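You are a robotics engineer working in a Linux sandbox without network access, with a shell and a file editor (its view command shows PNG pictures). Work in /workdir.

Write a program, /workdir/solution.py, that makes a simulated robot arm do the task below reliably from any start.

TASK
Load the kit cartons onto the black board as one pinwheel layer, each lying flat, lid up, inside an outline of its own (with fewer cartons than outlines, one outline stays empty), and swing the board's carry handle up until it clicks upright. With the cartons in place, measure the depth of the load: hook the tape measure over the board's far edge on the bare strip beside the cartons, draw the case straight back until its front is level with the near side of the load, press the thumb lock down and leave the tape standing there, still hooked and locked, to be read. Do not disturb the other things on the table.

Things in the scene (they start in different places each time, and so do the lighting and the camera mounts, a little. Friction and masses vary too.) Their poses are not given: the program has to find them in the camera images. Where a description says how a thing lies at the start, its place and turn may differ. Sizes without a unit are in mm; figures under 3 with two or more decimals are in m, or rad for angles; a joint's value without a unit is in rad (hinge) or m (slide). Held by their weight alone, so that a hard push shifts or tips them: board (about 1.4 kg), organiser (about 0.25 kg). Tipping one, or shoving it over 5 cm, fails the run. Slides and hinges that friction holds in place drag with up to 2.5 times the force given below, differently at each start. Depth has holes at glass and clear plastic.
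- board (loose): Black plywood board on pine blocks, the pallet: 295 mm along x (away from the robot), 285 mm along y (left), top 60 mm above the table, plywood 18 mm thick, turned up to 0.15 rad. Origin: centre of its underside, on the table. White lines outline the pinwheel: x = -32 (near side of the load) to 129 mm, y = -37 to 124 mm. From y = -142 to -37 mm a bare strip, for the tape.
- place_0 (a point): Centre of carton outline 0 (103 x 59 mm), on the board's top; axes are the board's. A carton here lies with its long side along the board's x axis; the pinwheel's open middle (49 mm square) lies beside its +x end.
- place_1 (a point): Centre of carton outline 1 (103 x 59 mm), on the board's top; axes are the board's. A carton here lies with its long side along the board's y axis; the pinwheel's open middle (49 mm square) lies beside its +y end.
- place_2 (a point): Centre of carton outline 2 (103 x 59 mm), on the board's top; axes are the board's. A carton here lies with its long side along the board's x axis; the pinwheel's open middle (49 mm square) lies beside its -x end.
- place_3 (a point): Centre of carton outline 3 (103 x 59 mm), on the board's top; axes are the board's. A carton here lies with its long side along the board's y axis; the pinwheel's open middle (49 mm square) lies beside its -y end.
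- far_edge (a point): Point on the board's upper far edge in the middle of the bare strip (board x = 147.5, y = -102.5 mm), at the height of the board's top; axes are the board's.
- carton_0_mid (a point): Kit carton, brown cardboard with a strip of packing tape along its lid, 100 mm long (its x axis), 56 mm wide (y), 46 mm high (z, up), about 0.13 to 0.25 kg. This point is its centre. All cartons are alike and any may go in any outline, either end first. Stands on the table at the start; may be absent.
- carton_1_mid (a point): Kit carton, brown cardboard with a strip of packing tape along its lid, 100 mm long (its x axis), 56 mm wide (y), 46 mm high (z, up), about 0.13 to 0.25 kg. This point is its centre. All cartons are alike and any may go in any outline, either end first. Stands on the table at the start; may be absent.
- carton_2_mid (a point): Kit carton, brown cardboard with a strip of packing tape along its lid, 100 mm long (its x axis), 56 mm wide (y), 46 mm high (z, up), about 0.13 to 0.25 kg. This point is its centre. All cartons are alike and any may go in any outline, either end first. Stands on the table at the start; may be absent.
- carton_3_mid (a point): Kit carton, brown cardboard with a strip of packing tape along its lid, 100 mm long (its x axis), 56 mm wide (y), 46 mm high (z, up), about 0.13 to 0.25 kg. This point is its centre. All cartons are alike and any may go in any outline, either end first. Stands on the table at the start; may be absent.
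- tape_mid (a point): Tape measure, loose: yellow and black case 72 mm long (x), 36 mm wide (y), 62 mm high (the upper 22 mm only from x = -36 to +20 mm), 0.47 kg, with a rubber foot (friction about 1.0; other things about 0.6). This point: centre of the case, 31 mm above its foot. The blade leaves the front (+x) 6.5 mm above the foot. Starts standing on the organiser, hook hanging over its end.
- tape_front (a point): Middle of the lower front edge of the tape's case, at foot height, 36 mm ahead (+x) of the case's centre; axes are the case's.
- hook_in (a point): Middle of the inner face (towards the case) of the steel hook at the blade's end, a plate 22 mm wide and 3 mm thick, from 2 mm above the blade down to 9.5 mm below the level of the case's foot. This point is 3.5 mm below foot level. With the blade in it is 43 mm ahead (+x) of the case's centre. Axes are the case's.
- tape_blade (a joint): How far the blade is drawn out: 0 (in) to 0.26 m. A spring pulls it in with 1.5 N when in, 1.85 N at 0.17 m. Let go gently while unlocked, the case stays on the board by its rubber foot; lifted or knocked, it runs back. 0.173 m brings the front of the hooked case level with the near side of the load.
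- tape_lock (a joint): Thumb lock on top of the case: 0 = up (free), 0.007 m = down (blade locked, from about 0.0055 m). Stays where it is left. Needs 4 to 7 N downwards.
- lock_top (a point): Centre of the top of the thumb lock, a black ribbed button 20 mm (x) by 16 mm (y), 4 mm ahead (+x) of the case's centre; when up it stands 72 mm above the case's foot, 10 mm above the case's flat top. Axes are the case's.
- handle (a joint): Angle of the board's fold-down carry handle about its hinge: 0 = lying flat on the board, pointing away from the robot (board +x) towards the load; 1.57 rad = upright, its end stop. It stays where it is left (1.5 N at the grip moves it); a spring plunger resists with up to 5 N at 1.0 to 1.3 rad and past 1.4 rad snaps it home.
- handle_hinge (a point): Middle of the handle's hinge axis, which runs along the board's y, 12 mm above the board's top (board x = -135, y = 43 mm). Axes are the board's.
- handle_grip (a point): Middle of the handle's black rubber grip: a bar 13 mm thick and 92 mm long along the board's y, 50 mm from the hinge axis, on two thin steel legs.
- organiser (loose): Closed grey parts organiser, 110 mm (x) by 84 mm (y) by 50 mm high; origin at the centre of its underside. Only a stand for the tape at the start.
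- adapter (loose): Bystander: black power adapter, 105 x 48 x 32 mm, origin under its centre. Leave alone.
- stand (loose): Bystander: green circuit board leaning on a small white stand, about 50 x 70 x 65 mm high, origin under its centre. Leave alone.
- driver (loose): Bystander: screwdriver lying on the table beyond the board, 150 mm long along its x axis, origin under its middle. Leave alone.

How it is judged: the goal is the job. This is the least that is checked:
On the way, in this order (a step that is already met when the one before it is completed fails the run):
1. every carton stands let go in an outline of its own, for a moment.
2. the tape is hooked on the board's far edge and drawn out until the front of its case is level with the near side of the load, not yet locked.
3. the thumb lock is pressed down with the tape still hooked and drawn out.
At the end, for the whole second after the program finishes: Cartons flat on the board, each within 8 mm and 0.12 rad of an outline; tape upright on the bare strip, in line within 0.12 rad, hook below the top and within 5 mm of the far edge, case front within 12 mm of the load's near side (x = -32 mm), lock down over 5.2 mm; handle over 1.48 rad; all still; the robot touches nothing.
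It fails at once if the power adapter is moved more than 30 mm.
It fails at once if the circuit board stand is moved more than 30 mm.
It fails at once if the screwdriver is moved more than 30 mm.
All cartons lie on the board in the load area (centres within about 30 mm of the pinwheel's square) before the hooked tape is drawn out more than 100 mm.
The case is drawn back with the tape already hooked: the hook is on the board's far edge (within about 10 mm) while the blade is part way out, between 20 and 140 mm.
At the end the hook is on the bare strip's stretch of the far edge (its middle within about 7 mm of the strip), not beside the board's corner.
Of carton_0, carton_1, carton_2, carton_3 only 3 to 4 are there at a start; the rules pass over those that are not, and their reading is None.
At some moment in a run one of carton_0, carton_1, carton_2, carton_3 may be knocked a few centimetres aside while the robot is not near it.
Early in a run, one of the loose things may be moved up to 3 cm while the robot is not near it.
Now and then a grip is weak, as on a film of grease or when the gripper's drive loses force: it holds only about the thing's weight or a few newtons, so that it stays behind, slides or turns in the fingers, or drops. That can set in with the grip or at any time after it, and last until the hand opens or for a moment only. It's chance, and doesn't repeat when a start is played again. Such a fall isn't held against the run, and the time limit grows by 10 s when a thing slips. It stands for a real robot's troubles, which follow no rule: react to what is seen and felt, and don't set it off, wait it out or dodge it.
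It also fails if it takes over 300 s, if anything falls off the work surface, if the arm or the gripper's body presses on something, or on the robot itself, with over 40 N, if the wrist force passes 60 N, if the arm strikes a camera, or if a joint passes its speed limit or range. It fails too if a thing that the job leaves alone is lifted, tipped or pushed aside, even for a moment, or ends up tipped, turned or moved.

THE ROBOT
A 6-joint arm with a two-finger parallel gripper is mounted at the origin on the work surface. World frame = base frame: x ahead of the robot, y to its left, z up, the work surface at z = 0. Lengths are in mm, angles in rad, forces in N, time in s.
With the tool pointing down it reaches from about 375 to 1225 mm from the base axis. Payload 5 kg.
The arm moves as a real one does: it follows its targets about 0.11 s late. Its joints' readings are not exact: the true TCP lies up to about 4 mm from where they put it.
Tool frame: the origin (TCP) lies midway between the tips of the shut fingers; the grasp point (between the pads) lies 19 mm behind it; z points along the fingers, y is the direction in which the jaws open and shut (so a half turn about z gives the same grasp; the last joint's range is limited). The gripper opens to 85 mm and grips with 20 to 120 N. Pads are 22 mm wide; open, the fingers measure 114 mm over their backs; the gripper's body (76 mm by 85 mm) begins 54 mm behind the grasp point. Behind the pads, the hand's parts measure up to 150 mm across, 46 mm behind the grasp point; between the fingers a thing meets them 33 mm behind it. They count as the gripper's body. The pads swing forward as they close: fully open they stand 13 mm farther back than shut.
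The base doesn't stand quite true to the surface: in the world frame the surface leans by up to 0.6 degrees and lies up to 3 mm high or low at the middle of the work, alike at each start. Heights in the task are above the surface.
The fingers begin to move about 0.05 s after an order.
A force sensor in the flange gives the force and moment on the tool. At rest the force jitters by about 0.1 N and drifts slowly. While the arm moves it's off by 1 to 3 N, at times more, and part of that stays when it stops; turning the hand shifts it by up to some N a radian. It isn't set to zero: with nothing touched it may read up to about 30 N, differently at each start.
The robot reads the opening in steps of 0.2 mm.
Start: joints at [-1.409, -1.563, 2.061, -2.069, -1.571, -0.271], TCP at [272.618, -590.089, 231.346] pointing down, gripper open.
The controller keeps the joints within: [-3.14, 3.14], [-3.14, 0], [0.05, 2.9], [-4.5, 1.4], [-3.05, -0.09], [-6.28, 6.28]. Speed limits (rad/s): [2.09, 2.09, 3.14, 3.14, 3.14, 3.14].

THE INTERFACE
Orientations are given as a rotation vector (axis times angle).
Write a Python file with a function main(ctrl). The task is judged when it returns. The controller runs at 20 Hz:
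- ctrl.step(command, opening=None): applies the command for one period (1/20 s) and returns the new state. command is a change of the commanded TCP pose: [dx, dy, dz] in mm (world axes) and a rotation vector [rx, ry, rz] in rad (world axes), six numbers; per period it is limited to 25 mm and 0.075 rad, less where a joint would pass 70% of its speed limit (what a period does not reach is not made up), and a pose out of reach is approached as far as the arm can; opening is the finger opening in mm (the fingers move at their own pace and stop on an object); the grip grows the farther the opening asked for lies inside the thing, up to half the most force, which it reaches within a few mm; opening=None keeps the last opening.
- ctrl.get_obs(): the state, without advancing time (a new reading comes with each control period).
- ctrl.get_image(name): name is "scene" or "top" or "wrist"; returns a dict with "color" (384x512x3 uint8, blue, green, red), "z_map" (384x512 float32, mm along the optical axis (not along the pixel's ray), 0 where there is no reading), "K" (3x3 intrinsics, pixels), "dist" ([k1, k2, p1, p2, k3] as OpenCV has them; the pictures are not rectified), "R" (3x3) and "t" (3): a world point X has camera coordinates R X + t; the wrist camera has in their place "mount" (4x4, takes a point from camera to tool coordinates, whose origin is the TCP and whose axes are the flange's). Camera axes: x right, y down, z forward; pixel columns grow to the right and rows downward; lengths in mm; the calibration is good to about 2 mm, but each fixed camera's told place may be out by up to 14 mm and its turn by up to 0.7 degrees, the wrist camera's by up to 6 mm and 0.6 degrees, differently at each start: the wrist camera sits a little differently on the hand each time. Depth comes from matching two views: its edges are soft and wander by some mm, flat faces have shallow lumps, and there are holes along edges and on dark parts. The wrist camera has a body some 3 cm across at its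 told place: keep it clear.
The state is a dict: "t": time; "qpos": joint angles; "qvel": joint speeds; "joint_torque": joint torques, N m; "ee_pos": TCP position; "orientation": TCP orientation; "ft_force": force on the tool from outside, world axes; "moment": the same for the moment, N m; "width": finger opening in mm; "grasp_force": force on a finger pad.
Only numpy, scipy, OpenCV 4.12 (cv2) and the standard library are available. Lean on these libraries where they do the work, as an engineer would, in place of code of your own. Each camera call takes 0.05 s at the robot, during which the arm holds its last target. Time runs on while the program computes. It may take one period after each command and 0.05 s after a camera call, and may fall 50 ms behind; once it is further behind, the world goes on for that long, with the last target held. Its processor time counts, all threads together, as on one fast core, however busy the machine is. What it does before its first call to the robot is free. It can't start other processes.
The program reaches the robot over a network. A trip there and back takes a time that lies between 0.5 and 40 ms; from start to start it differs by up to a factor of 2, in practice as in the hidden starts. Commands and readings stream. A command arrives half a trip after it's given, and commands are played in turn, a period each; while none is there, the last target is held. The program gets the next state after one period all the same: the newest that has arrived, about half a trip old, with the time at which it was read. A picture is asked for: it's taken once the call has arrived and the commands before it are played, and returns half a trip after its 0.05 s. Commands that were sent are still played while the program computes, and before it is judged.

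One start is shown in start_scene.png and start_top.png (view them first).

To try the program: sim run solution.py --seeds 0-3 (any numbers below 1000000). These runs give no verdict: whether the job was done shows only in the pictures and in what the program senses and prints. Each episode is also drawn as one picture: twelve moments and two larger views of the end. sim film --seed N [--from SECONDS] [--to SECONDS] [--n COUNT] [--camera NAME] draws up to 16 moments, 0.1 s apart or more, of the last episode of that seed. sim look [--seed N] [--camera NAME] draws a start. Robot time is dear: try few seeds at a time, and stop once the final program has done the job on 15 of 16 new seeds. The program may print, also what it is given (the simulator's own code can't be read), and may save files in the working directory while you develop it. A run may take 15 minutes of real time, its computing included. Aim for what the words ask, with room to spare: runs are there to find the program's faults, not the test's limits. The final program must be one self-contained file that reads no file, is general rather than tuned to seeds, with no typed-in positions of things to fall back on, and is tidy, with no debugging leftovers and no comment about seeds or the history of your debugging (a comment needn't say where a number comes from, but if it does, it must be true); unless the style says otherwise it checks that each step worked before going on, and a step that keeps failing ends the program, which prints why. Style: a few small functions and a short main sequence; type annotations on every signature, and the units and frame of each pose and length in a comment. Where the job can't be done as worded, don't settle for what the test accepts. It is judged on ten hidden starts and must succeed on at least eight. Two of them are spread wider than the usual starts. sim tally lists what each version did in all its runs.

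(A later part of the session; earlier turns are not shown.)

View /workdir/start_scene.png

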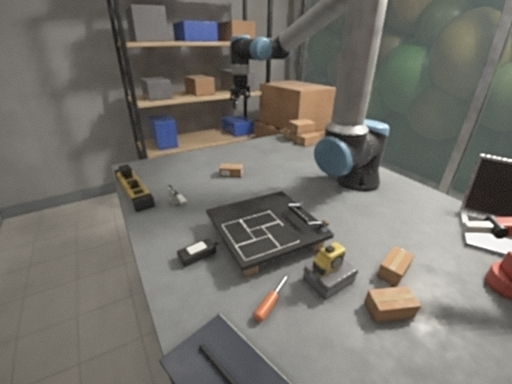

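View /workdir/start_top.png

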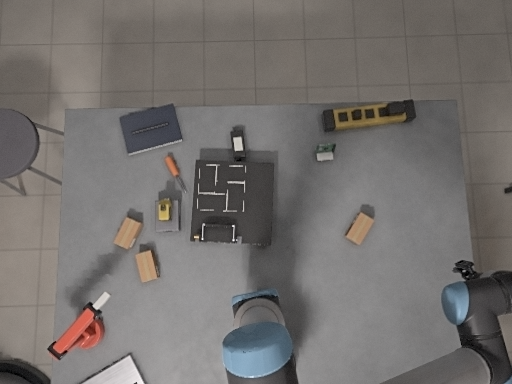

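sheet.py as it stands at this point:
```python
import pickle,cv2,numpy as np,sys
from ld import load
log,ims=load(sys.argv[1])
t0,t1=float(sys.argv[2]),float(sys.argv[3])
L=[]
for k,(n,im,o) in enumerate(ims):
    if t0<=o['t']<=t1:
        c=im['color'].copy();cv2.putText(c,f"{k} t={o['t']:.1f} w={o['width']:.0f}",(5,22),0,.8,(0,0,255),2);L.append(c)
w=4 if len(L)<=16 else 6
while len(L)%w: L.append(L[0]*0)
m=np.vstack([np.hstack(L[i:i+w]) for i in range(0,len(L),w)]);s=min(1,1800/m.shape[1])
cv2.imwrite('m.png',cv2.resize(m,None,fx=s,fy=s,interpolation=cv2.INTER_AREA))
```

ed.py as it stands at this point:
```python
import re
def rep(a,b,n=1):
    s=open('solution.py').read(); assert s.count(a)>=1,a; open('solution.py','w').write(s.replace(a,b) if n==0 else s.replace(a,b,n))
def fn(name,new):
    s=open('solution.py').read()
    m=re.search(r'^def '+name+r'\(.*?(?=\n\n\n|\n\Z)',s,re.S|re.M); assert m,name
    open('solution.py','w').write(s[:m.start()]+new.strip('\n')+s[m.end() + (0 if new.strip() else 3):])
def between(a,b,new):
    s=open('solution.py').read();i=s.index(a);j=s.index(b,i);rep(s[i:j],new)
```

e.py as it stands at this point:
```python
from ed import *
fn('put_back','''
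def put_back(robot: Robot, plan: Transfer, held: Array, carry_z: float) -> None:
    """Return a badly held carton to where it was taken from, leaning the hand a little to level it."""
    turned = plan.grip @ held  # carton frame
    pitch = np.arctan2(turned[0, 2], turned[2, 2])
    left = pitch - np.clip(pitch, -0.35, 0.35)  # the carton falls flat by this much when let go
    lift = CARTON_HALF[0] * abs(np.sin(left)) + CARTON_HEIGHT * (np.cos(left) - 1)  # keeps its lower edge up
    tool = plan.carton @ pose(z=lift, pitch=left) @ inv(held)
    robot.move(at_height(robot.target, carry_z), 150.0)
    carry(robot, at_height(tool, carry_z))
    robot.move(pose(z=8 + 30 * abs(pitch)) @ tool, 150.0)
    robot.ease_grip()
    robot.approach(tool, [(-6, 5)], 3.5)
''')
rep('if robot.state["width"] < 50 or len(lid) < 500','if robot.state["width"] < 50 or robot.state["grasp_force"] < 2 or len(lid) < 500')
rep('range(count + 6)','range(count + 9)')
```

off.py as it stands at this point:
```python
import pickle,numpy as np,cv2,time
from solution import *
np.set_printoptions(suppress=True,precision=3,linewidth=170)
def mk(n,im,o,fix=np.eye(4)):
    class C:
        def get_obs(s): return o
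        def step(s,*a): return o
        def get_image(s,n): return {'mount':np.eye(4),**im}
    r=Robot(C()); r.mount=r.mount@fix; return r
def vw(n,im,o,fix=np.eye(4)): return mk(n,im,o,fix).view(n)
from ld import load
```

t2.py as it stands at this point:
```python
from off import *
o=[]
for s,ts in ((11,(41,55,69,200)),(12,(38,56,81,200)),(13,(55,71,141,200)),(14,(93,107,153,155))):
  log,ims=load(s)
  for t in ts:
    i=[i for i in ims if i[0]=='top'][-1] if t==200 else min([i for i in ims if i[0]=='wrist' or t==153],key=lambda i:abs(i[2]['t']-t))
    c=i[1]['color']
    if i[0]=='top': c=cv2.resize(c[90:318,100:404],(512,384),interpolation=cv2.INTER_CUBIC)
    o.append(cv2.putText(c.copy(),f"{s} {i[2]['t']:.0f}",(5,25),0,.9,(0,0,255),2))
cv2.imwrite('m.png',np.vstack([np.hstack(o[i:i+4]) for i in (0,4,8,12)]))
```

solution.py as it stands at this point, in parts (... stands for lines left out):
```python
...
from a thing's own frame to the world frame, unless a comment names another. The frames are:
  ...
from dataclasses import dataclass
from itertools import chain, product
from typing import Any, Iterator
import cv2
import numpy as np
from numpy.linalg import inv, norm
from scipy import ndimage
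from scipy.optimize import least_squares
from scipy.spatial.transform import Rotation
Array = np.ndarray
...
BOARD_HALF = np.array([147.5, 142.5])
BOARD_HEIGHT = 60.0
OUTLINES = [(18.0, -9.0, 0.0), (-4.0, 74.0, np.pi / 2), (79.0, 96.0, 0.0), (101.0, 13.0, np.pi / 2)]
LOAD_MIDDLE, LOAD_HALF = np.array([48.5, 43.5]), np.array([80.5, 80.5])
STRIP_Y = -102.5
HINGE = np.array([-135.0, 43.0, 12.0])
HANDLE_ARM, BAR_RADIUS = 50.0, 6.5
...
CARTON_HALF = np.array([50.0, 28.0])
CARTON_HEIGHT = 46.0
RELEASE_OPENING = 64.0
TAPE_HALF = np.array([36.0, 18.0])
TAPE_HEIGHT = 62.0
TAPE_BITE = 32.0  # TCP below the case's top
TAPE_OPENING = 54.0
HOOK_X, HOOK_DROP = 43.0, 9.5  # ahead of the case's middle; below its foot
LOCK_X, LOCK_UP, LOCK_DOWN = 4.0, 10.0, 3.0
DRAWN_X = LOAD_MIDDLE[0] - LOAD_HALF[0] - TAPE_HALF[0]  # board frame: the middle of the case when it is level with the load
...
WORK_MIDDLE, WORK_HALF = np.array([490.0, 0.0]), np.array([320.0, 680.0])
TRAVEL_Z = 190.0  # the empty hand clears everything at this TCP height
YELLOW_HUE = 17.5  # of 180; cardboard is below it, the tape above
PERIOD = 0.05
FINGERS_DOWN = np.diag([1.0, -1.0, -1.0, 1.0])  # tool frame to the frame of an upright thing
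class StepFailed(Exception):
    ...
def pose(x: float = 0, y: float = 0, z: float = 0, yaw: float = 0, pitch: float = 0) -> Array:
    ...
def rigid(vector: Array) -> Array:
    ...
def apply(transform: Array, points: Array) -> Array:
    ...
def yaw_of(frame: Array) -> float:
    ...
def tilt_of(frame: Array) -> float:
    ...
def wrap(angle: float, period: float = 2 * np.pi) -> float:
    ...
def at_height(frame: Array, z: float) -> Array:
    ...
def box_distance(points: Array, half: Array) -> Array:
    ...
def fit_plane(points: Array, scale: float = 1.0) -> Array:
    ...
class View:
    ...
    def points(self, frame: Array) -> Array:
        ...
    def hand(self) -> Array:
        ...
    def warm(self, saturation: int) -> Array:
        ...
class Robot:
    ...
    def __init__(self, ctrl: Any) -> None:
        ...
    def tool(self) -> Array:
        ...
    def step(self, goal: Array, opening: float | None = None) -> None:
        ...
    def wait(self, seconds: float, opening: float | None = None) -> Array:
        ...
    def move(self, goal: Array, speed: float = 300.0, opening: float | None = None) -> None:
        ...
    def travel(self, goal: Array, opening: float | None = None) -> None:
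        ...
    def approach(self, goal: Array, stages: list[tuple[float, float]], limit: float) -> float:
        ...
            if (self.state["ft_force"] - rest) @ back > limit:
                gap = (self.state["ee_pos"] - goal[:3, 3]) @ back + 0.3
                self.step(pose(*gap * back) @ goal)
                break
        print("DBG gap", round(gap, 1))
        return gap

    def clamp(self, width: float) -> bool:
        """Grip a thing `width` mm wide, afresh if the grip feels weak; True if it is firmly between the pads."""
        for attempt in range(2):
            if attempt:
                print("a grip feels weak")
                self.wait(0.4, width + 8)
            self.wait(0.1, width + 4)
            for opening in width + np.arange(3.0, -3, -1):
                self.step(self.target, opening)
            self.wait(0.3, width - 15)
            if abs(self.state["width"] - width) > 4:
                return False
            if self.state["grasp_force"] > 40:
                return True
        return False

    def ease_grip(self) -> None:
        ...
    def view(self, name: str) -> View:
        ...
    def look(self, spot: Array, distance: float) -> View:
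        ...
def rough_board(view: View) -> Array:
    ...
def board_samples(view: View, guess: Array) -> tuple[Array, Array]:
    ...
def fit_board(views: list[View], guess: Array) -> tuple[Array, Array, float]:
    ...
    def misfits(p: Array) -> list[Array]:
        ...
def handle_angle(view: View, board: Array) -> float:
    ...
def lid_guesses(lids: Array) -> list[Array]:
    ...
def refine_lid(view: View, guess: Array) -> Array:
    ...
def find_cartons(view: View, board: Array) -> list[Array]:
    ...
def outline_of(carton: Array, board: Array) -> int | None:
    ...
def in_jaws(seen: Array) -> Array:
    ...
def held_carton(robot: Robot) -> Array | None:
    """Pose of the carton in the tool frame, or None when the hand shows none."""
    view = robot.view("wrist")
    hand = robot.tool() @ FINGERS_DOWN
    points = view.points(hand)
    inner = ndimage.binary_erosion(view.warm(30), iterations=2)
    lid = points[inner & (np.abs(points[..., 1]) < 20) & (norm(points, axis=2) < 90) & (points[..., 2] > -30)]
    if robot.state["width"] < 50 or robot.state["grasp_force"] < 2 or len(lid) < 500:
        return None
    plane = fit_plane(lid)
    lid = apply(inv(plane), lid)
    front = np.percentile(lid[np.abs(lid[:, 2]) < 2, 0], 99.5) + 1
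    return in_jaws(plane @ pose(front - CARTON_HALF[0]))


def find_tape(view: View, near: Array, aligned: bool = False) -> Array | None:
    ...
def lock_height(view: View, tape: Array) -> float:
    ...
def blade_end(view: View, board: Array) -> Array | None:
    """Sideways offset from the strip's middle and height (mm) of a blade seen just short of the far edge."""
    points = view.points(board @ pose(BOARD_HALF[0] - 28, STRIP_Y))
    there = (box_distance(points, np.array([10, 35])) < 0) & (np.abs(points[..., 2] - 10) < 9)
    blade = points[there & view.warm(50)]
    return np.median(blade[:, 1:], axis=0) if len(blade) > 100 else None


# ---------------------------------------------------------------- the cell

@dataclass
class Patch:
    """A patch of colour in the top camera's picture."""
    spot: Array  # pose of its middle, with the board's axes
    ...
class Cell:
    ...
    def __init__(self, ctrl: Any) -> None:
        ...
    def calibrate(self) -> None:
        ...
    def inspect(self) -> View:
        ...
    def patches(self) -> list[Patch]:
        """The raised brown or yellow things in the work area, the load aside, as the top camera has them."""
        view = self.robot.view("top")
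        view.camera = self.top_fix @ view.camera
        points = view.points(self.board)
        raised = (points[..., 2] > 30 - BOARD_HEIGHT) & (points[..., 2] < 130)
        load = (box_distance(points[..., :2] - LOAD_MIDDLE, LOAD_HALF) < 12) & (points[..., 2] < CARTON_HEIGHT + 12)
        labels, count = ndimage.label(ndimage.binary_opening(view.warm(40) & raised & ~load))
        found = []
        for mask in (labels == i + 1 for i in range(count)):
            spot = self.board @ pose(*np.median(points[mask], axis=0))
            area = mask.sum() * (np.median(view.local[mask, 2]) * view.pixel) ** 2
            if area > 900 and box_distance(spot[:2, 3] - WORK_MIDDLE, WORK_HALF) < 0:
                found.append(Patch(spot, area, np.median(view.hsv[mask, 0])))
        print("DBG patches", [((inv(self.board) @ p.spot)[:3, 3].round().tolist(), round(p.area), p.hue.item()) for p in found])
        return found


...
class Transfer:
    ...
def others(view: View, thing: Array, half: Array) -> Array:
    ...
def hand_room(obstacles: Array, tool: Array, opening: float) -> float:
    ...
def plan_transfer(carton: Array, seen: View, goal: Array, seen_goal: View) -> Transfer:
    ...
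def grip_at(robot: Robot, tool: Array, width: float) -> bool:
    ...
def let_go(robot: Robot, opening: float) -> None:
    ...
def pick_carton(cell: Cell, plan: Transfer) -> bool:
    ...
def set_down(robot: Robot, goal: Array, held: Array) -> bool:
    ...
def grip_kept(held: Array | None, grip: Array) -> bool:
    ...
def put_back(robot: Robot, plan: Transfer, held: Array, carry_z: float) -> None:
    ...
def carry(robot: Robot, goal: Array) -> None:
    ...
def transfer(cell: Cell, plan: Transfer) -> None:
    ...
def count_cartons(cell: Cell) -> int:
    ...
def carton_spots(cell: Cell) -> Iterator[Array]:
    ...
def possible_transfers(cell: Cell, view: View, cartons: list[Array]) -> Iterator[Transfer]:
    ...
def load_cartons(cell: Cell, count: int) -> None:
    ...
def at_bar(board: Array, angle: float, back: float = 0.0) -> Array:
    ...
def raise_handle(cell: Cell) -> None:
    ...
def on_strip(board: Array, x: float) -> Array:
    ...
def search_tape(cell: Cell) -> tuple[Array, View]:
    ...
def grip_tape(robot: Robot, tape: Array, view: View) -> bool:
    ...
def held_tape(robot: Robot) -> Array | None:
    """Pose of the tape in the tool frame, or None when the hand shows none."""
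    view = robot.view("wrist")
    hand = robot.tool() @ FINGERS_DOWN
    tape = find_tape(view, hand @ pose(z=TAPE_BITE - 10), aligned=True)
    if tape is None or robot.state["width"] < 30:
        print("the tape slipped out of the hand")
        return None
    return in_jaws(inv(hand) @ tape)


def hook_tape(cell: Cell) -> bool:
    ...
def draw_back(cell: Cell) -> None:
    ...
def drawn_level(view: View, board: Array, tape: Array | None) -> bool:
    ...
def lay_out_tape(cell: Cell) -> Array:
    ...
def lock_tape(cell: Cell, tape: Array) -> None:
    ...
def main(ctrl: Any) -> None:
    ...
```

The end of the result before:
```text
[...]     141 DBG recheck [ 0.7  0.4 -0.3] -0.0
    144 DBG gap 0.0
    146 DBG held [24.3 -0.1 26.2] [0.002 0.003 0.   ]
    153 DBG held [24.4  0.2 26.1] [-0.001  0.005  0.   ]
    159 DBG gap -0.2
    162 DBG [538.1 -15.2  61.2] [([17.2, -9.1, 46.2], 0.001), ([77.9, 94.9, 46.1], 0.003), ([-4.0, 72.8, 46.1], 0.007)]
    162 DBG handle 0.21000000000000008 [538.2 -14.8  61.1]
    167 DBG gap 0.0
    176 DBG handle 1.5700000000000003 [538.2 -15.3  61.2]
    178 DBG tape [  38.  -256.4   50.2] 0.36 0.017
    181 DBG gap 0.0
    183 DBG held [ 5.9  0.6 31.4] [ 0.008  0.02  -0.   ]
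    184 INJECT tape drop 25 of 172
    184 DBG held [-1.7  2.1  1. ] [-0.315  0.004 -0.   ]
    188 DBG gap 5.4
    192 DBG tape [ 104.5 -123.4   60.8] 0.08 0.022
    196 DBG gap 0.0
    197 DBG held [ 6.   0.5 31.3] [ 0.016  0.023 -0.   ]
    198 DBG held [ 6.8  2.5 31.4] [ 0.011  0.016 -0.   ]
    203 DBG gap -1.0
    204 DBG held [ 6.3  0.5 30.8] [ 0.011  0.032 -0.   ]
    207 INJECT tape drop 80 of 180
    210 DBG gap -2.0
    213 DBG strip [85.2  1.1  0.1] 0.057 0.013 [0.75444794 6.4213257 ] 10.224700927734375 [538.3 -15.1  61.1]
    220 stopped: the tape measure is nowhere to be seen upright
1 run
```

```bash
cd /workdir; grep patches data/last.txt | tail -4; python3 sheet.py 20 184 222
```

View /workdir/m.png

```text
    176 DBG patches [([16.0, -263.0, 42.0], 3641, 21.0), ([-53.0, 75.0, 43.0], 1363, 13.0)]
    191 DBG patches [([83.0, -130.0, 56.0], 3548, 22.0), ([-53.0, 73.0, 43.0], 1426, 14.0)]
    214 DBG patches [([92.0, -114.0, 5.0], 2140, 20.0), ([-53.0, 77.0, 42.0], 1389, 14.0)]
    218 DBG patches [([18.0, -112.0, 10.0], 7549, 21.0), ([-51.0, 31.0, 41.0], 2481, 14.0)]
```

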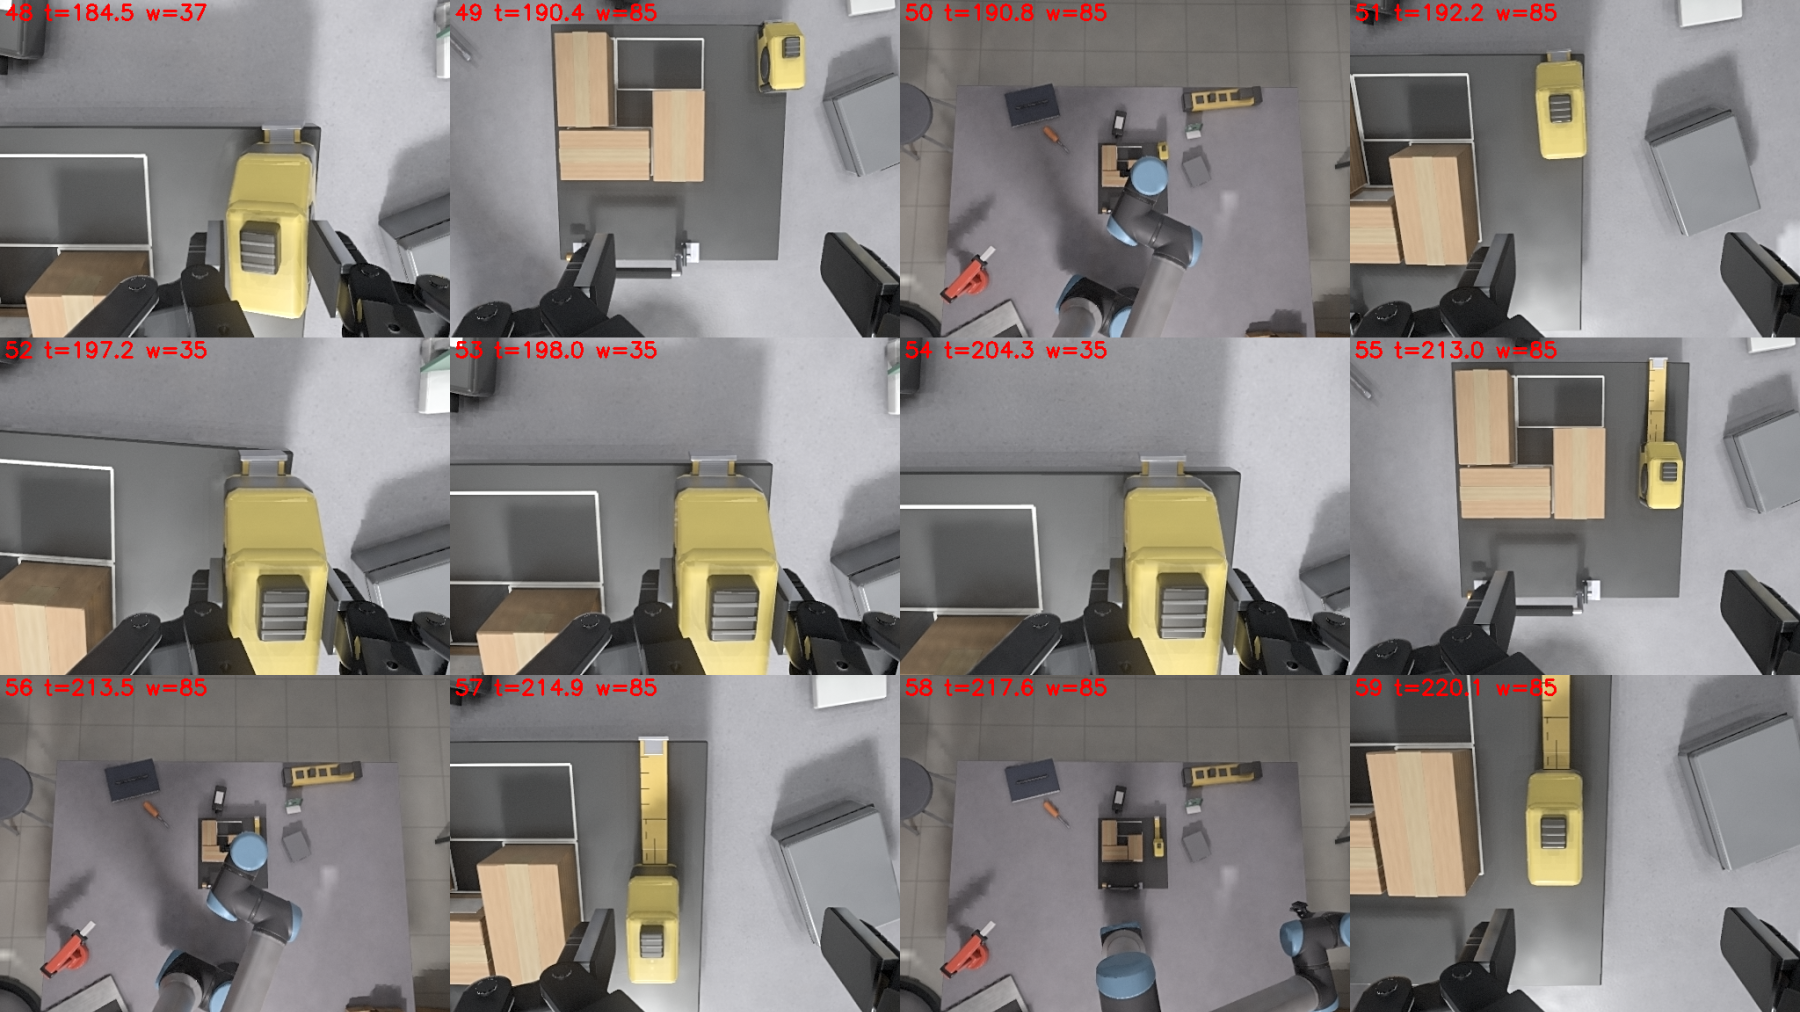

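```bash
cd /workdir; cat > e.py <<'E'
from ed import *
rep('''            spot = self.board @ pose(*np.median(points[mask], axis=0))
''','''            upper = mask & (points[..., 2] > np.percentile(points[mask, 2], 90) - 20)
            spot = self.board @ pose(*np.median(points[upper], axis=0))
''')
rep('# pose of its middle,','# pose of the middle of its upper part,')
rep('if tape is None or robot.state["width"] < 30:','if tape is None or not robot.holds(2 * TAPE_HALF[1]):')
rep('if robot.state["width"] < 50 or robot.state["grasp_force"] < 2 or len(lid) < 500','if len(lid) < 500 or not robot.holds(2 * CARTON_HALF[1])')
rep('''            if abs(self.state["width"] - width) > 4:''','''            if not self.holds(width):''')
rep('''    def clamp(''','''    def holds(self, width: float) -> bool:
        """Whether the pads press on a thing about `width` mm wide."""
        return abs(self.state["width"] - width) < 4 and self.state["grasp_force"] > 1

    def clamp(''')
E
python3 e.py; cat > t2.py <<'E'
from off import *
log,ims=load(20)
for k in (1,2,58):
  B=rough_board(vw(*ims[k]));print(B[:3,3],yaw_of(B))
print(fit_board([vw(*ims[3])],B)[0][:3,3])
v=vw(*ims[59]);print(find_tape(v,pose(*ims[59][2]['ee_pos'][:2],115)))
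E
python3 t2.py; cat solution.py
```

```text
[553.235 -14.996  72.352] 0.007386937575984517
[552.139 -16.807  72.516] 0.0026952916144918006
[536.609 -26.37   72.602] -0.016165431299761848
[535.588 -13.366  66.535]
[[   1.      -0.011    0.024  554.506]
 [   0.011    1.       0.003 -116.639]
 [  -0.024   -0.003    1.     127.488]
 [   0.       0.       0.       1.   ]]
"""Load the cartons as a pinwheel, raise the carry handle and measure the load with the tape.

Lengths are in mm, angles in rad, forces in N, times in s. A pose is a 4x4 matrix that takes points
from a thing's own frame to the world frame, unless a comment names another. The frames are:
  board   origin in the middle of its top, x away from the robot, z up
  carton  origin in the middle of its lid, x along it, z up
  tape    origin in the middle of the case's flat-top level, x towards the hook, z up
  tool    origin at the TCP, z along the fingers, y across the jaws, the camera on the +x side
"""
from dataclasses import dataclass
from itertools import chain, product
from typing import Any, Iterator

import cv2
import numpy as np
from numpy.linalg import inv, norm
from scipy import ndimage
from scipy.optimize import least_squares
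from scipy.spatial.transform import Rotation

Array = np.ndarray
cv2.setNumThreads(1)

# Board frame, mm. The outlines (x, y, yaw) are in an order that leaves the most room for the fingers.
BOARD_HALF = np.array([147.5, 142.5])
BOARD_HEIGHT = 60.0
OUTLINES = [(18.0, -9.0, 0.0), (-4.0, 74.0, np.pi / 2), (79.0, 96.0, 0.0), (101.0, 13.0, np.pi / 2)]
LOAD_MIDDLE, LOAD_HALF = np.array([48.5, 43.5]), np.array([80.5, 80.5])
STRIP_Y = -102.5
HINGE = np.array([-135.0, 43.0, 12.0])
HANDLE_ARM, BAR_RADIUS = 50.0, 6.5

# Carton and tape frames, mm.
CARTON_HALF = np.array([50.0, 28.0])
CARTON_HEIGHT = 46.0
RELEASE_OPENING = 64.0
TAPE_HALF = np.array([36.0, 18.0])
TAPE_HEIGHT = 62.0
TAPE_BITE = 32.0  # TCP below the case's top
TAPE_OPENING = 54.0
HOOK_X, HOOK_DROP = 43.0, 9.5  # ahead of the case's middle; below its foot
LOCK_X, LOCK_UP, LOCK_DOWN = 4.0, 10.0, 3.0
DRAWN_X = LOAD_MIDDLE[0] - LOAD_HALF[0] - TAPE_HALF[0]  # board frame: the middle of the case when it is level with the load

# World frame, mm.
WORK_MIDDLE, WORK_HALF = np.array([490.0, 0.0]), np.array([320.0, 680.0])
TRAVEL_Z = 190.0  # the empty hand clears everything at this TCP height
YELLOW_HUE = 17.5  # of 180; cardboard is below it, the tape above
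PERIOD = 0.05
FINGERS_DOWN = np.diag([1.0, -1.0, -1.0, 1.0])  # tool frame to the frame of an upright thing


class StepFailed(Exception):
    """A step of the job could not be done."""


# ---------------------------------------------------------------- geometry

def pose(x: float = 0, y: float = 0, z: float = 0, yaw: float = 0, pitch: float = 0) -> Array:
    """Pose shifted by x, y, z (mm), turned about z and then about its own y (rad)."""
    return rigid(np.r_[x, y, z, Rotation.from_euler("ZY", [yaw, pitch]).as_rotvec()])


def rigid(vector: Array) -> Array:
    """Pose from a position (mm) followed by a rotation vector (rad)."""
    matrix = np.eye(4)
    matrix[:3, :3] = Rotation.from_rotvec(vector[3:6]).as_matrix()
    matrix[:3, 3] = vector[:3]
    return matrix


def apply(transform: Array, points: Array) -> Array:
    """Points (..., 3; mm) taken through a pose."""
    return points @ transform[:3, :3].T + transform[:3, 3]


def yaw_of(frame: Array) -> float:
    """Heading (rad) of a pose's x axis."""
    return float(np.arctan2(frame[1, 0], frame[0, 0]))


def tilt_of(frame: Array) -> float:
    """Angle (rad) between a pose's z axis and its parent's."""
    return float(np.arccos(np.clip(frame[2, 2], -1, 1)))


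def wrap(angle: float, period: float = 2 * np.pi) -> float:
    """The equivalent angle (rad) nearest to zero."""
    return (angle + period / 2) % period - period / 2


def at_height(frame: Array, z: float) -> Array:
    """The pose moved straight up or down to world height z (mm)."""
    return pose(z=z - frame[2, 3]) @ frame


def box_distance(points: Array, half: Array) -> Array:
    """Distance (mm, negative inside) of the points' x, y from a centred rectangle's rim."""
    over = np.abs(points[..., :2]) - half
    return norm(np.maximum(over, 0), axis=-1) + np.minimum(over.max(axis=-1), 0)


def fit_plane(points: Array, scale: float = 1.0) -> Array:
    """Pose of the roughly level plane that most points lie on, within about `scale` mm."""
    points = points[::max(1, len(points) // 1500)]
    middle = np.median(points, axis=0)
    local = points - middle
    a, b, c = least_squares(lambda p: local[:, :2] @ p[:2] + p[2] - local[:, 2], np.zeros(3),
                            loss="cauchy", f_scale=scale).x
    return rigid(np.r_[middle + [0, 0, c], np.arctan(b), -np.arctan(a), 0])


# ---------------------------------------------------------------- the robot

@dataclass
class View:
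    """One picture as a coloured point cloud."""
    local: Array  # (rows, columns, 3), camera frame, mm; NaN where there is no depth
    hsv: Array
    camera: Array  # the camera's pose
    pixel: float  # rad

    def points(self, frame: Array) -> Array:
        """The cloud (mm) in the given frame."""
        return apply((inv(frame) @ self.camera).astype(np.float32), self.local)

    def hand(self) -> Array:
        """Mask of the fingers in a wrist picture, with a margin."""
        return ndimage.maximum_filter(self.local[..., 2] < 165, 15)

    def warm(self, saturation: int) -> Array:
        """Mask of the brown to yellow pixels with at least this saturation (of 255)."""
        return cv2.inRange(self.hsv, (7, saturation, 40), (36, 255, 255)) > 0


class Robot:
    """Smooth and force-guarded moves, the gripper and the cameras."""

    def __init__(self, ctrl: Any) -> None:
        self.ctrl = ctrl
        self.state = ctrl.get_obs()
        self.home = self.tool()  # out of the top camera's way
        self.target = self.home  # the commanded tool pose
        self.mount = ctrl.get_image("wrist")["mount"]  # the wrist camera's pose in the tool frame
        self.rays: dict[str, Array] = {}

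    def tool(self) -> Array:
        """The measured tool pose."""
        return rigid(np.r_[self.state["ee_pos"], self.state["orientation"]])

    def step(self, goal: Array, opening: float | None = None) -> None:
        """Command a nearby tool pose, and an opening (mm), for one period."""
        turn = Rotation.from_matrix(goal[:3, :3] @ self.target[:3, :3].T).as_rotvec()
        self.state = self.ctrl.step(np.r_[goal[:3, 3] - self.target[:3, 3], turn], opening)
        self.target = goal

    def wait(self, seconds: float, opening: float | None = None) -> Array:
        """Hold still; returns the force on the tool (world axes) at the end."""
        forces = []
        for _ in range(round(seconds / PERIOD)):
            self.step(self.target, opening)
            forces.append(self.state["ft_force"])
        return np.mean(forces[-3:], axis=0)

    def move(self, goal: Array, speed: float = 300.0, opening: float | None = None) -> None:
        """Go straight to a tool pose, peaking at `speed` mm/s, without winding up the last joint."""
        start = self.target
        shift = goal[:3, 3] - start[:3, 3]
        spin = wrap(yaw_of(goal) - yaw_of(start))
        if abs(spin) > 0.5 and abs(self.state["qpos"][5] - spin) > 4.2:
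            spin -= np.copysign(2 * np.pi, spin)
        lean = Rotation.from_matrix((inv(start) @ pose(yaw=-spin) @ goal)[:3, :3]).as_rotvec()
        seconds = max(1.5 * norm(shift) / speed, 1.5 * (abs(spin) + norm(lean)) / 1.3,
                      np.sqrt(norm(shift) / 250), PERIOD)
        for t in np.linspace(0, 1, int(np.ceil(seconds / PERIOD)) + 1)[1:]:
            s = t * t * (3 - 2 * t)
            between = pose(yaw=s * spin) @ start @ rigid(np.r_[0, 0, 0, s * lean])
            between[:3, 3] = start[:3, 3] + s * shift
            self.step(between, opening)

    def travel(self, goal: Array, opening: float | None = None) -> None:
        """Take the empty hand up clear of everything, then to a high tool pose."""
        if self.target[2, 3] < TRAVEL_Z - 10:
            self.move(at_height(self.target, TRAVEL_Z))
        self.move(goal, 380.0, opening)

    def approach(self, goal: Array, stages: list[tuple[float, float]], limit: float) -> float:
        """Go straight towards a tool pose until a push of `limit` N; returns the gap left (mm).

        Each stage is the gap (mm, negative beyond the goal) at which it ends, and its speed (mm/s).
        """
        rest = self.wait(0.35)
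        back = self.target[:3, 3] - goal[:3, 3]
        gaps, back = [norm(back)], back / norm(back)
        for end, speed in stages:
            if end < gaps[-1]:
                gaps += list(np.linspace(gaps[-1], end, 2 + int((gaps[-1] - end) / (speed * PERIOD)))[1:])
        for gap in gaps[1:] + gaps[-1:] * 4:
            self.step(pose(*gap * back) @ goal)
            if (self.state["ft_force"] - rest) @ back > limit:
                gap = (self.state["ee_pos"] - goal[:3, 3]) @ back + 0.3
                self.step(pose(*gap * back) @ goal)
                break
        print("DBG gap", round(gap, 1))
        return gap

    def holds(self, width: float) -> bool:
        """Whether the pads press on a thing about `width` mm wide."""
        return abs(self.state["width"] - width) < 4 and self.state["grasp_force"] > 1

    def clamp(self, width: float) -> bool:
        """Grip a thing `width` mm wide, afresh if the grip feels weak; True if it is firmly between the pads."""
        for attempt in range(2):
            if attempt:
                print("a grip feels weak")
                self.wait(0.4, width + 8)
            self.wait(0.1, width + 4)
            for opening in width + np.arange(3.0, -3, -1):
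                self.step(self.target, opening)
            self.wait(0.3, width - 15)
            if not self.holds(width):
                return False
            if self.state["grasp_force"] > 40:
                return True
        return False

    def ease_grip(self) -> None:
        """Loosen the grip so that the thing slides in the pads before a bump can do harm."""
        opening = self.state["width"]
        for _ in range(3):
            self.wait(0.2, opening)
            opening += np.clip((self.state["grasp_force"] - 25) / 50, -0.6, 0.6)  # the pads give 1 mm per 50 N
        print("DBG eased", self.state["grasp_force"])

    def view(self, name: str) -> View:
        """Take a picture with the named camera, the arm at rest."""
        self.wait(0.35)
        image = self.ctrl.get_image(name)
        depth = image["z_map"]
        if name not in self.rays:
            pixels = np.indices(depth.shape, np.float32)[::-1].reshape(2, -1).T
            flat = cv2.undistortPoints(pixels[:, None].copy(), image["K"], image["dist"])
            self.rays[name] = cv2.convertPointsToHomogeneous(flat).reshape(*depth.shape, 3)
        depth = np.where(depth > 0, depth, cv2.medianBlur(depth, 5))
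        if name == "wrist":
            camera = self.tool() @ self.mount
        else:
            camera = inv(rigid(np.r_[image["t"], Rotation.from_matrix(image["R"]).as_rotvec()]))
        return View(self.rays[name] * np.where(depth > 0, depth, np.nan)[..., None],
                    cv2.cvtColor(image["color"], cv2.COLOR_BGR2HSV), camera, 1 / image["K"][0, 0])

    def look(self, spot: Array, distance: float) -> View:
        """Wrist picture of the origin of the pose `spot` from `distance` mm, the hand along its z."""
        aim = apply(self.mount, distance * np.array([0, -0.08, 1]))  # tool frame; above the fingers in the picture
        self.travel(spot @ FINGERS_DOWN @ pose(*-aim), 85.0)
        return self.view("wrist")


# ---------------------------------------------------------------- seeing the board

def rough_board(view: View) -> Array:
    """The board's pose in the top camera's picture, as the largest raised patch of its height."""
    points = view.points(np.eye(4))
    ahead = box_distance(points[..., :2] - WORK_MIDDLE, WORK_HALF) < 0
    table = fit_plane(points[ahead & (np.abs(points[..., 2]) < 35)], 3.0)
    points = view.points(table)
    raised = np.abs(ndimage.median_filter(np.nan_to_num(points[..., 2]), 3) - BOARD_HEIGHT) < 7
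    labels, count = ndimage.label(ndimage.binary_opening(ahead & raised, iterations=3))
    if count == 0:
        raise StepFailed("the top camera does not show the board")
    patch = points[labels == 1 + np.argmax(np.bincount(labels.ravel())[1:])]
    (x, y), _, degrees = cv2.minAreaRect(patch[np.isfinite(patch[:, 0]), :2].copy())
    return table @ pose(x, y, BOARD_HEIGHT, wrap(np.radians(degrees), np.pi / 2))


def board_samples(view: View, guess: Array) -> tuple[Array, Array]:
    """Points (camera frame, mm) on the face and on the rim of the board's top, near a guessed pose."""
    points = view.points(guess)
    outside = box_distance(points, BOARD_HALF)
    inner = points[(outside < -10) & (np.abs(points[..., 2]) < 25)]
    if len(inner) < 2000:
        raise StepFailed("the board is not where it was last seen")
    height = view.points(guess @ fit_plane(inner))[..., 2]
    face = (np.abs(height) < 5) & (outside < 45)
    rim = face & ndimage.binary_dilation(height < -5)
    return view.local[ndimage.binary_erosion(face, iterations=4)][::200], view.local[rim][::2]


def fit_board(views: list[View], guess: Array) -> tuple[Array, Array, float]:
    """The board's pose, the camera's correction and the worst view's misfit (mm).

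    The correction is only solved for when there are several views.
    """
    samples = [board_samples(view, guess) for view in views]
    stiffness = np.repeat([0.3, 100.0], 3) * (1 if len(views) > 1 else 1000)

    def misfits(p: Array) -> list[Array]:
        parts = []
        for view, (face, rim) in zip(views, samples):
            to_board = inv(guess @ rigid(p[:6])) @ view.camera @ rigid(p[6:])
            parts += [apply(to_board, face)[:, 2], box_distance(apply(to_board, rim), BOARD_HALF - 1.5)]
        return parts

    p = np.zeros(12)
    for loss in ("soft_l1", "cauchy"):
        p = least_squares(lambda q: np.concatenate(misfits(q) + [q[6:] * stiffness]), p,
                          loss=loss, x_scale="jac", max_nfev=40).x
    return guess @ rigid(p[:6]), rigid(p[6:]), max(np.percentile(np.abs(m), 70) for m in misfits(p))


def handle_angle(view: View, board: Array) -> float:
    """The handle's angle (rad), from where the surface of its grip is seen."""
    points = view.points(board) - HINGE
    side = points[(np.abs(points[..., 1]) < 35) & (points[..., 2] > -6)][:, [0, 2]]
    side = side[np.abs(norm(side, axis=1) - HANDLE_ARM) < 2 * BAR_RADIUS]
    if len(side) < 50:
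        raise StepFailed("the handle's grip is not in sight")
    angles = np.arange(-0.05, 1.7, 0.01)
    bars = HANDLE_ARM * np.c_[np.cos(angles), np.sin(angles)]
    misfit = np.abs(norm(side[:, None] - bars, axis=2) - BAR_RADIUS)
    return float(angles[np.argmin(np.minimum(misfit, 3).sum(axis=0))])
< truncated lines 330-579 >
...))
    return max(plans, key=lambda plan: plan[0])[1]


def grip_at(robot: Robot, tool: Array, width: float) -> bool:
    """Advance the open hand to a tool pose and grip; True if a thing `width` mm wide is between the pads."""
    robot.move(tool @ pose(z=-32), 150.0)
    return robot.approach(tool, [(14, 15), (0, 40)], 6.0) < 2 and robot.clamp(width)


def let_go(robot: Robot, opening: float) -> None:
    """Open to `opening` mm and draw the fingers straight back."""
    robot.wait(0.5, opening)
    robot.move(robot.target @ pose(z=-45), 120.0)


def pick_carton(cell: Cell, plan: Transfer) -> bool:
    """Check from close above that the carton has not moved, and grip it."""
    robot = cell.robot
    hover = plan.carton @ plan.grip @ pose(z=-90)
    robot.travel(at_height(hover, max(TRAVEL_Z, hover[2, 3])), plan.opening)
    robot.move(hover)
    for carton in find_cartons(robot.view("wrist"), cell.board):
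        error = inv(plan.carton) @ carton
        if norm(error[:3, 3]) < 6 and abs(wrap(yaw_of(error), np.pi)) < 0.1:
            print("DBG recheck", error[:3, 3].round(1), round(wrap(yaw_of(error), np.pi), 3))
            return grip_at(robot, plan.carton @ pose(*error[:3, 3]) @ plan.grip, 2 * CARTON_HALF[1])
    return False


def set_down(robot: Robot, goal: Array, held: Array) -> bool:
    """Lower the held carton to a goal pose, slowly where it or a finger could meet a lid; False if blocked."""
    tool = goal @ inv(held)
    tips = -held[2, 3] - 4  # the gap at which the fingertips pass the other lids
    robot.move(pose(z=CARTON_HEIGHT + 3) @ tool, 150.0)
    robot.ease_grip()
    stages = [(CARTON_HEIGHT - 2.5, 5), (tips + 3, 35), (tips - 3, 5), (2.5, 35), (-2.5, 3)]
    return robot.approach(tool, stages, 3.5) < 6


def grip_kept(held: Array | None, grip: Array) -> bool:
    """Whether a carton still sits in the hand nearly as it was gripped."""
    if held is None:
        return False
    shift = held @ grip
    return bool(tilt_of(shift) < 0.12 and abs(shift[0, 3]) < 4 and abs(shift[2, 3]) < 10)


def put_back(robot: Robot, plan: Transfer, held: Array, carry_z: float) -> None:
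    """Return a badly held carton to where it was taken from, leaning the hand a little to level it."""
    turned = plan.grip @ held  # carton frame
    pitch = np.arctan2(turned[0, 2], turned[2, 2])
    left = pitch - np.clip(pitch, -0.35, 0.35)  # the carton falls flat by this much when let go
    lift = CARTON_HALF[0] * abs(np.sin(left)) + CARTON_HEIGHT * (np.cos(left) - 1)  # keeps its lower edge up
    tool = plan.carton @ pose(z=lift, pitch=left) @ inv(held)
    robot.move(at_height(robot.target, carry_z), 150.0)
    carry(robot, at_height(tool, carry_z))
    robot.move(pose(z=8 + 30 * abs(pitch)) @ tool, 150.0)
    robot.ease_grip()
    robot.approach(tool, [(-6, 5)], 3.5)


def carry(robot: Robot, goal: Array) -> None:
    """Take the held carton level to a tool pose, end first: dropped that way, it does not roll over."""
    start = robot.target
    way = goal[:3, 3] - start[:3, 3]
    if norm(way) > 120:
        heading = np.arctan2(way[1], way[0])
        heading = min(heading, heading + np.pi,
                      key=lambda yaw: abs(wrap(yaw - yaw_of(start))) + abs(wrap(yaw - yaw_of(goal))))
        for end in (start, goal):
            robot.move(pose(*end[:3, 3], heading) @ FINGERS_DOWN, 250.0)
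    robot.move(goal, 150.0)


def transfer(cell: Cell, plan: Transfer) -> None:
    """Try to carry out a planned move; the caller looks at what came of it."""
    robot = cell.robot
    if not pick_carton(cell, plan):
        print("a carton could not be gripped where it had been seen")
        return let_go(robot, plan.opening)
    carry_z = cell.board[2, 3] + 102
    robot.move(at_height(robot.target, carry_z), 250.0)
    if grip_kept(held := held_carton(robot), plan.grip):
        carry(robot, at_height(plan.goal @ plan.grip, carry_z))
        if grip_kept(held := held_carton(robot), plan.grip) and set_down(robot, plan.goal, held):
            return let_go(robot, RELEASE_OPENING)
    if held is None:
        print("a carton slipped out of the hand")
    else:
        print("a carton shifted in the hand or found its place blocked; putting it back")
        put_back(robot, plan, held, carry_z + 45)
    let_go(robot, plan.opening)


def count_cartons(cell: Cell) -> int:
    """How many cartons stand on the table, from their lids' area in the top camera's picture."""
    lids = [patch for patch in cell.patches() if patch.hue < YELLOW_HUE and patch.spot[2, 3] < cell.board[2, 3]]
    return min(len(OUTLINES), sum(round(lid.area / (4 * CARTON_HALF.prod())) for lid in lids))


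def carton_spots(cell: Cell) -> Iterator[Array]:
    """Where the top camera shows cartons beside the load: first as the arm stands, then with it aside."""
    for arm_aside in (False, True):
        if arm_aside:
            cell.robot.travel(cell.robot.home)
        yield from (patch.spot for patch in cell.patches() if patch.hue < YELLOW_HUE)


def possible_transfers(cell: Cell, view: View, cartons: list[Array]) -> Iterator[Transfer]:
    """Moves of one carton after another to the free outlines; last, of those astray back to the table."""
    taken = [outline_of(carton, cell.board) for carton in cartons]
    goals = [cell.board @ pose(x, y, CARTON_HEIGHT, yaw) for i, (x, y, yaw) in enumerate(OUTLINES) if i not in taken]
    astray = [c for c, outline in zip(cartons, taken) if outline is None and c[2, 3] > cell.board[2, 3]]
    for spot in chain(astray, carton_spots(cell)):
        seen = cell.robot.look(pose(*spot[:3, 3], yaw_of(cell.board)), 320)
        for carton in find_cartons(seen, cell.board):
            if norm(carton[:3, 3] - spot[:3, 3]) < 55 and outline_of(carton, cell.board) is None:
                yield from (plan_transfer(carton, seen, goal, view) for goal in goals)
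    if astray and cell.vacated is not None:
        seen = cell.robot.look(pose(*cell.vacated[:3, 3]), 320)
        yield from (plan_transfer(carton, view, cell.vacated, seen) for carton in astray)


def load_cartons(cell: Cell, count: int) -> None:
    """Move cartons until all `count` of them are seen inside outlines."""
    for _ in range(count + 9):
        view = cell.inspect()
        cartons = [c for c in find_cartons(view, cell.board) if c[2, 3] > cell.board[2, 3] + 20]
        print("DBG", cell.board[:3, 3].round(1), [((inv(cell.board) @ c)[:3, 3].round(1).tolist(), round(wrap(yaw_of(inv(cell.board) @ c), np.pi / 2), 3)) for c in cartons])
        if len({outline_of(carton, cell.board) for carton in cartons} - {None}) >= count:
            return
        plan = next((plan for plan in possible_transfers(cell, view, cartons) if plan.room > 0.5), None)
        if plan is None:
            raise StepFailed("a carton is lost, is not lying lid up, or has no room for the fingers beside it")
        print("DBG plan", round(plan.room, 1), plan.opening, plan.grip[[0, 2], 3], (inv(cell.board) @ plan.carton)[:3, 3].round(), round(tilt_of(plan.carton), 2))
        if plan.carton[2, 3] < cell.board[2, 3] and tilt_of(plan.carton) < 0.05:
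            cell.vacated = plan.carton
        transfer(cell, plan)
    raise StepFailed("the cartons would not stay in their outlines")


# ---------------------------------------------------------------- the handle

def at_bar(board: Array, angle: float, back: float = 0.0) -> Array:
    """Tool pose with the jaws across the grip at a handle angle, `back` mm nearer the robot."""
    x, y, z = HINGE + HANDLE_ARM * np.array([np.cos(angle), 0, np.sin(angle)])
    return board @ pose(x - back, y, z - 9, np.pi / 2) @ FINGERS_DOWN


def raise_handle(cell: Cell) -> None:
    """Pinch the grip to lift it halfway, then push it home with one finger."""
    robot, opening, halfway = cell.robot, 34.0, 0.8
    for attempt in range(5):
        angle = handle_angle(cell.inspect(), cell.board)
        print("DBG handle", angle, cell.board[:3, 3].round(1))
        if angle > 1.52:
            return
        if attempt == 4:
            break
        start = at_bar(cell.board, angle)
        robot.travel(at_height(start, TRAVEL_Z), opening)
        robot.move(pose(z=22) @ start)
        robot.approach(start, [(0, 15)], 5.0)
        if angle < halfway:
            robot.wait(0.5, 2 * BAR_RADIUS - 1.5)
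            for between in np.arange(angle, halfway, 0.025):
                robot.step(at_bar(cell.board, between))
            robot.wait(0.5, opening)
        slack = opening / 2 - BAR_RADIUS
        robot.move(at_bar(cell.board, max(angle, halfway), slack), 40.0)
        for between in np.arange(max(angle, halfway), 1.6, 0.02):
            robot.step(at_bar(cell.board, between, slack))
        robot.wait(0.3)
        robot.move(at_bar(cell.board, np.pi / 2), 40.0)
    raise StepFailed("the handle does not stay upright")


# ---------------------------------------------------------------- the tape

def on_strip(board: Array, x: float) -> Array:
    """The tape's pose when it stands on the bare strip with its middle at board x (mm)."""
    return board @ pose(x, STRIP_Y, TAPE_HEIGHT)


def search_tape(cell: Cell) -> tuple[Array, View]:
    """Pose and close picture of the tape, wherever it stands."""
    for arm_aside in (False, True):
        if arm_aside:
            cell.robot.travel(cell.robot.home)
        for patch in cell.patches():
            if patch.hue > YELLOW_HUE:
                view = cell.robot.look(patch.spot, 270)
                tape = find_tape(view, patch.spot)
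                if tape is not None:
                    print("DBG tape", (inv(cell.board) @ tape)[:3, 3].round(1), round(yaw_of(tape), 2), round(tilt_of(tape), 3))
                    return tape, view
    raise StepFailed("the tape measure is nowhere to be seen upright")


def grip_tape(robot: Robot, tape: Array, view: View) -> bool:
    """Grip the case from above, behind its lock."""
    tool = pose(*apply(tape, np.array([-4, 0, -TAPE_BITE])), yaw_of(tape)) @ FINGERS_DOWN
    if lock_height(view, tape) < LOCK_UP - 3:
        raise StepFailed("the tape is locked before it is drawn out")
    if hand_room(others(view, tape, TAPE_HALF), tool, TAPE_OPENING) < 0:
        raise StepFailed("there is no room for the fingers beside the tape")
    robot.travel(at_height(tool, TRAVEL_Z), TAPE_OPENING)
    return grip_at(robot, tool, 2 * TAPE_HALF[1])


def held_tape(robot: Robot) -> Array | None:
    """Pose of the tape in the tool frame, or None when the hand shows none."""
    view = robot.view("wrist")
    hand = robot.tool() @ FINGERS_DOWN
    tape = find_tape(view, hand @ pose(z=TAPE_BITE - 10), aligned=True)
    if tape is None or not robot.holds(2 * TAPE_HALF[1]):
        print("the tape slipped out of the hand")
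        return None
    return in_jaws(inv(hand) @ tape)


def hook_tape(cell: Cell) -> bool:
    """Stand the held tape on the strip with its hook beyond the far edge; False if it slips."""
    robot = cell.robot
    edge = on_strip(cell.board, BOARD_HALF[0] - HOOK_X + 8)
    crosses_load = (inv(cell.board) @ robot.target)[1, 3] > STRIP_Y + 15
    over_edge = pose(z=HOOK_DROP + (85 if crosses_load else 22)) @ edge
    robot.move(at_height(robot.target, max(over_edge[2, 3] - TAPE_BITE, robot.target[2, 3] + 20)), 150.0)
    if (held := held_tape(robot)) is None:
        return False
    robot.move(at_height(robot.target, (over_edge @ inv(held))[2, 3]))
    robot.move(over_edge @ inv(held), 200.0)
    if (held := held_tape(robot)) is None:
        return False
    tool = edge @ inv(held)
    robot.move(pose(z=HOOK_DROP + 4) @ tool, 150.0)
    robot.ease_grip()
    if robot.approach(tool, [(6, 5), (3, 8), (-3, 3)], 4.0) > 5:
        return False
    robot.wait(0.4, 46.0)  # the case settles flat: a slight lean would lift the hook off as the blade runs out
    return robot.clamp(2 * TAPE_HALF[1])


def draw_back(cell: Cell) -> None:
    """Draw the held tape, standing on the strip, back to the load's near side and stand it there."""
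    robot = cell.robot
    if (held := held_tape(robot)) is None:
        return
    seen = inv(cell.board) @ robot.target @ held
    grip = inv(cell.board @ pose(*seen[:3, 3], yaw_of(seen))) @ robot.target
    tool = cell.board @ pose(DRAWN_X, STRIP_Y, seen[2, 3], pitch=0.008) @ grip  # the lean keeps the hook low
    robot.move(pose(z=1.5) @ robot.target)
    robot.move(pose(z=1.5) @ tool, 70.0)
    robot.approach(tool, [(-2, 3)], 4.0)


def drawn_level(view: View, board: Array, tape: Array | None) -> bool:
    """Whether the tape stands level with the load, its blade straight along the strip to the far edge."""
    blade = blade_end(view, board)
    if tape is None or blade is None:
        return False
    error = inv(on_strip(board, DRAWN_X)) @ tape
    print("DBG strip", error[:3, 3].round(1), round(yaw_of(error), 3), round(tilt_of(error), 3), blade, lock_height(view, tape), board[:3, 3].round(1))
    return bool(norm(error[:3, 3]) < 7 and abs(blade[0]) < 10 and blade[1] < 10)


def lay_out_tape(cell: Cell) -> Array:
    """Hook the tape and draw it level with the load; returns its pose."""
    for _ in range(5):
        tape, view = search_tape(cell)
        hooked = box_distance((inv(on_strip(cell.board, 0)) @ tape)[:3, 3], np.array([100, 6])) < 0 and tilt_of(tape) < 0.06
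        if grip_tape(cell.robot, tape, view) and (hooked or hook_tape(cell)):
            draw_back(cell)
        let_go(cell.robot, TAPE_OPENING)
        view = cell.inspect()
        tape = find_tape(view, on_strip(cell.board, DRAWN_X))
        if drawn_level(view, cell.board, tape):
            return tape
    raise StepFailed("the tape could not be hooked and drawn level with the load")


def lock_tape(cell: Cell, tape: Array) -> None:
    """Press the thumb lock with the shut fingertips until it is seen to be down."""
    for push in (20.0, 26.0, 30.0):
        tool = pose(*apply(tape, np.array([LOCK_X, 0, LOCK_UP])), yaw_of(cell.board)) @ FINGERS_DOWN
        cell.robot.travel(at_height(tool, TRAVEL_Z), 0.0)
        cell.robot.move(pose(z=8) @ tool)
        cell.robot.approach(tool, [(0, 7), (-12, 3)], push)
        cell.robot.move(pose(z=25) @ tool, 60.0)
        view = cell.inspect()
        tape = find_tape(view, on_strip(cell.board, DRAWN_X))
        if not drawn_level(view, cell.board, tape):
            raise StepFailed("the tape shifted while its lock was pressed")
        if lock_height(view, tape) < LOCK_DOWN + 1.3:
            return
    raise StepFailed("the thumb lock does not go down")


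def main(ctrl: Any) -> None:
    """Do the job, or stop and say why."""
    try:
        cell = Cell(ctrl)
        count = count_cartons(cell)
        cell.calibrate()
        load_cartons(cell, count)
        raise_handle(cell)
        lock_tape(cell, lay_out_tape(cell))
        load_cartons(cell, count)  # puts right a carton that was knocked meanwhile
        print("done")
    except StepFailed as reason:
        print(f"stopped: {reason}")
```

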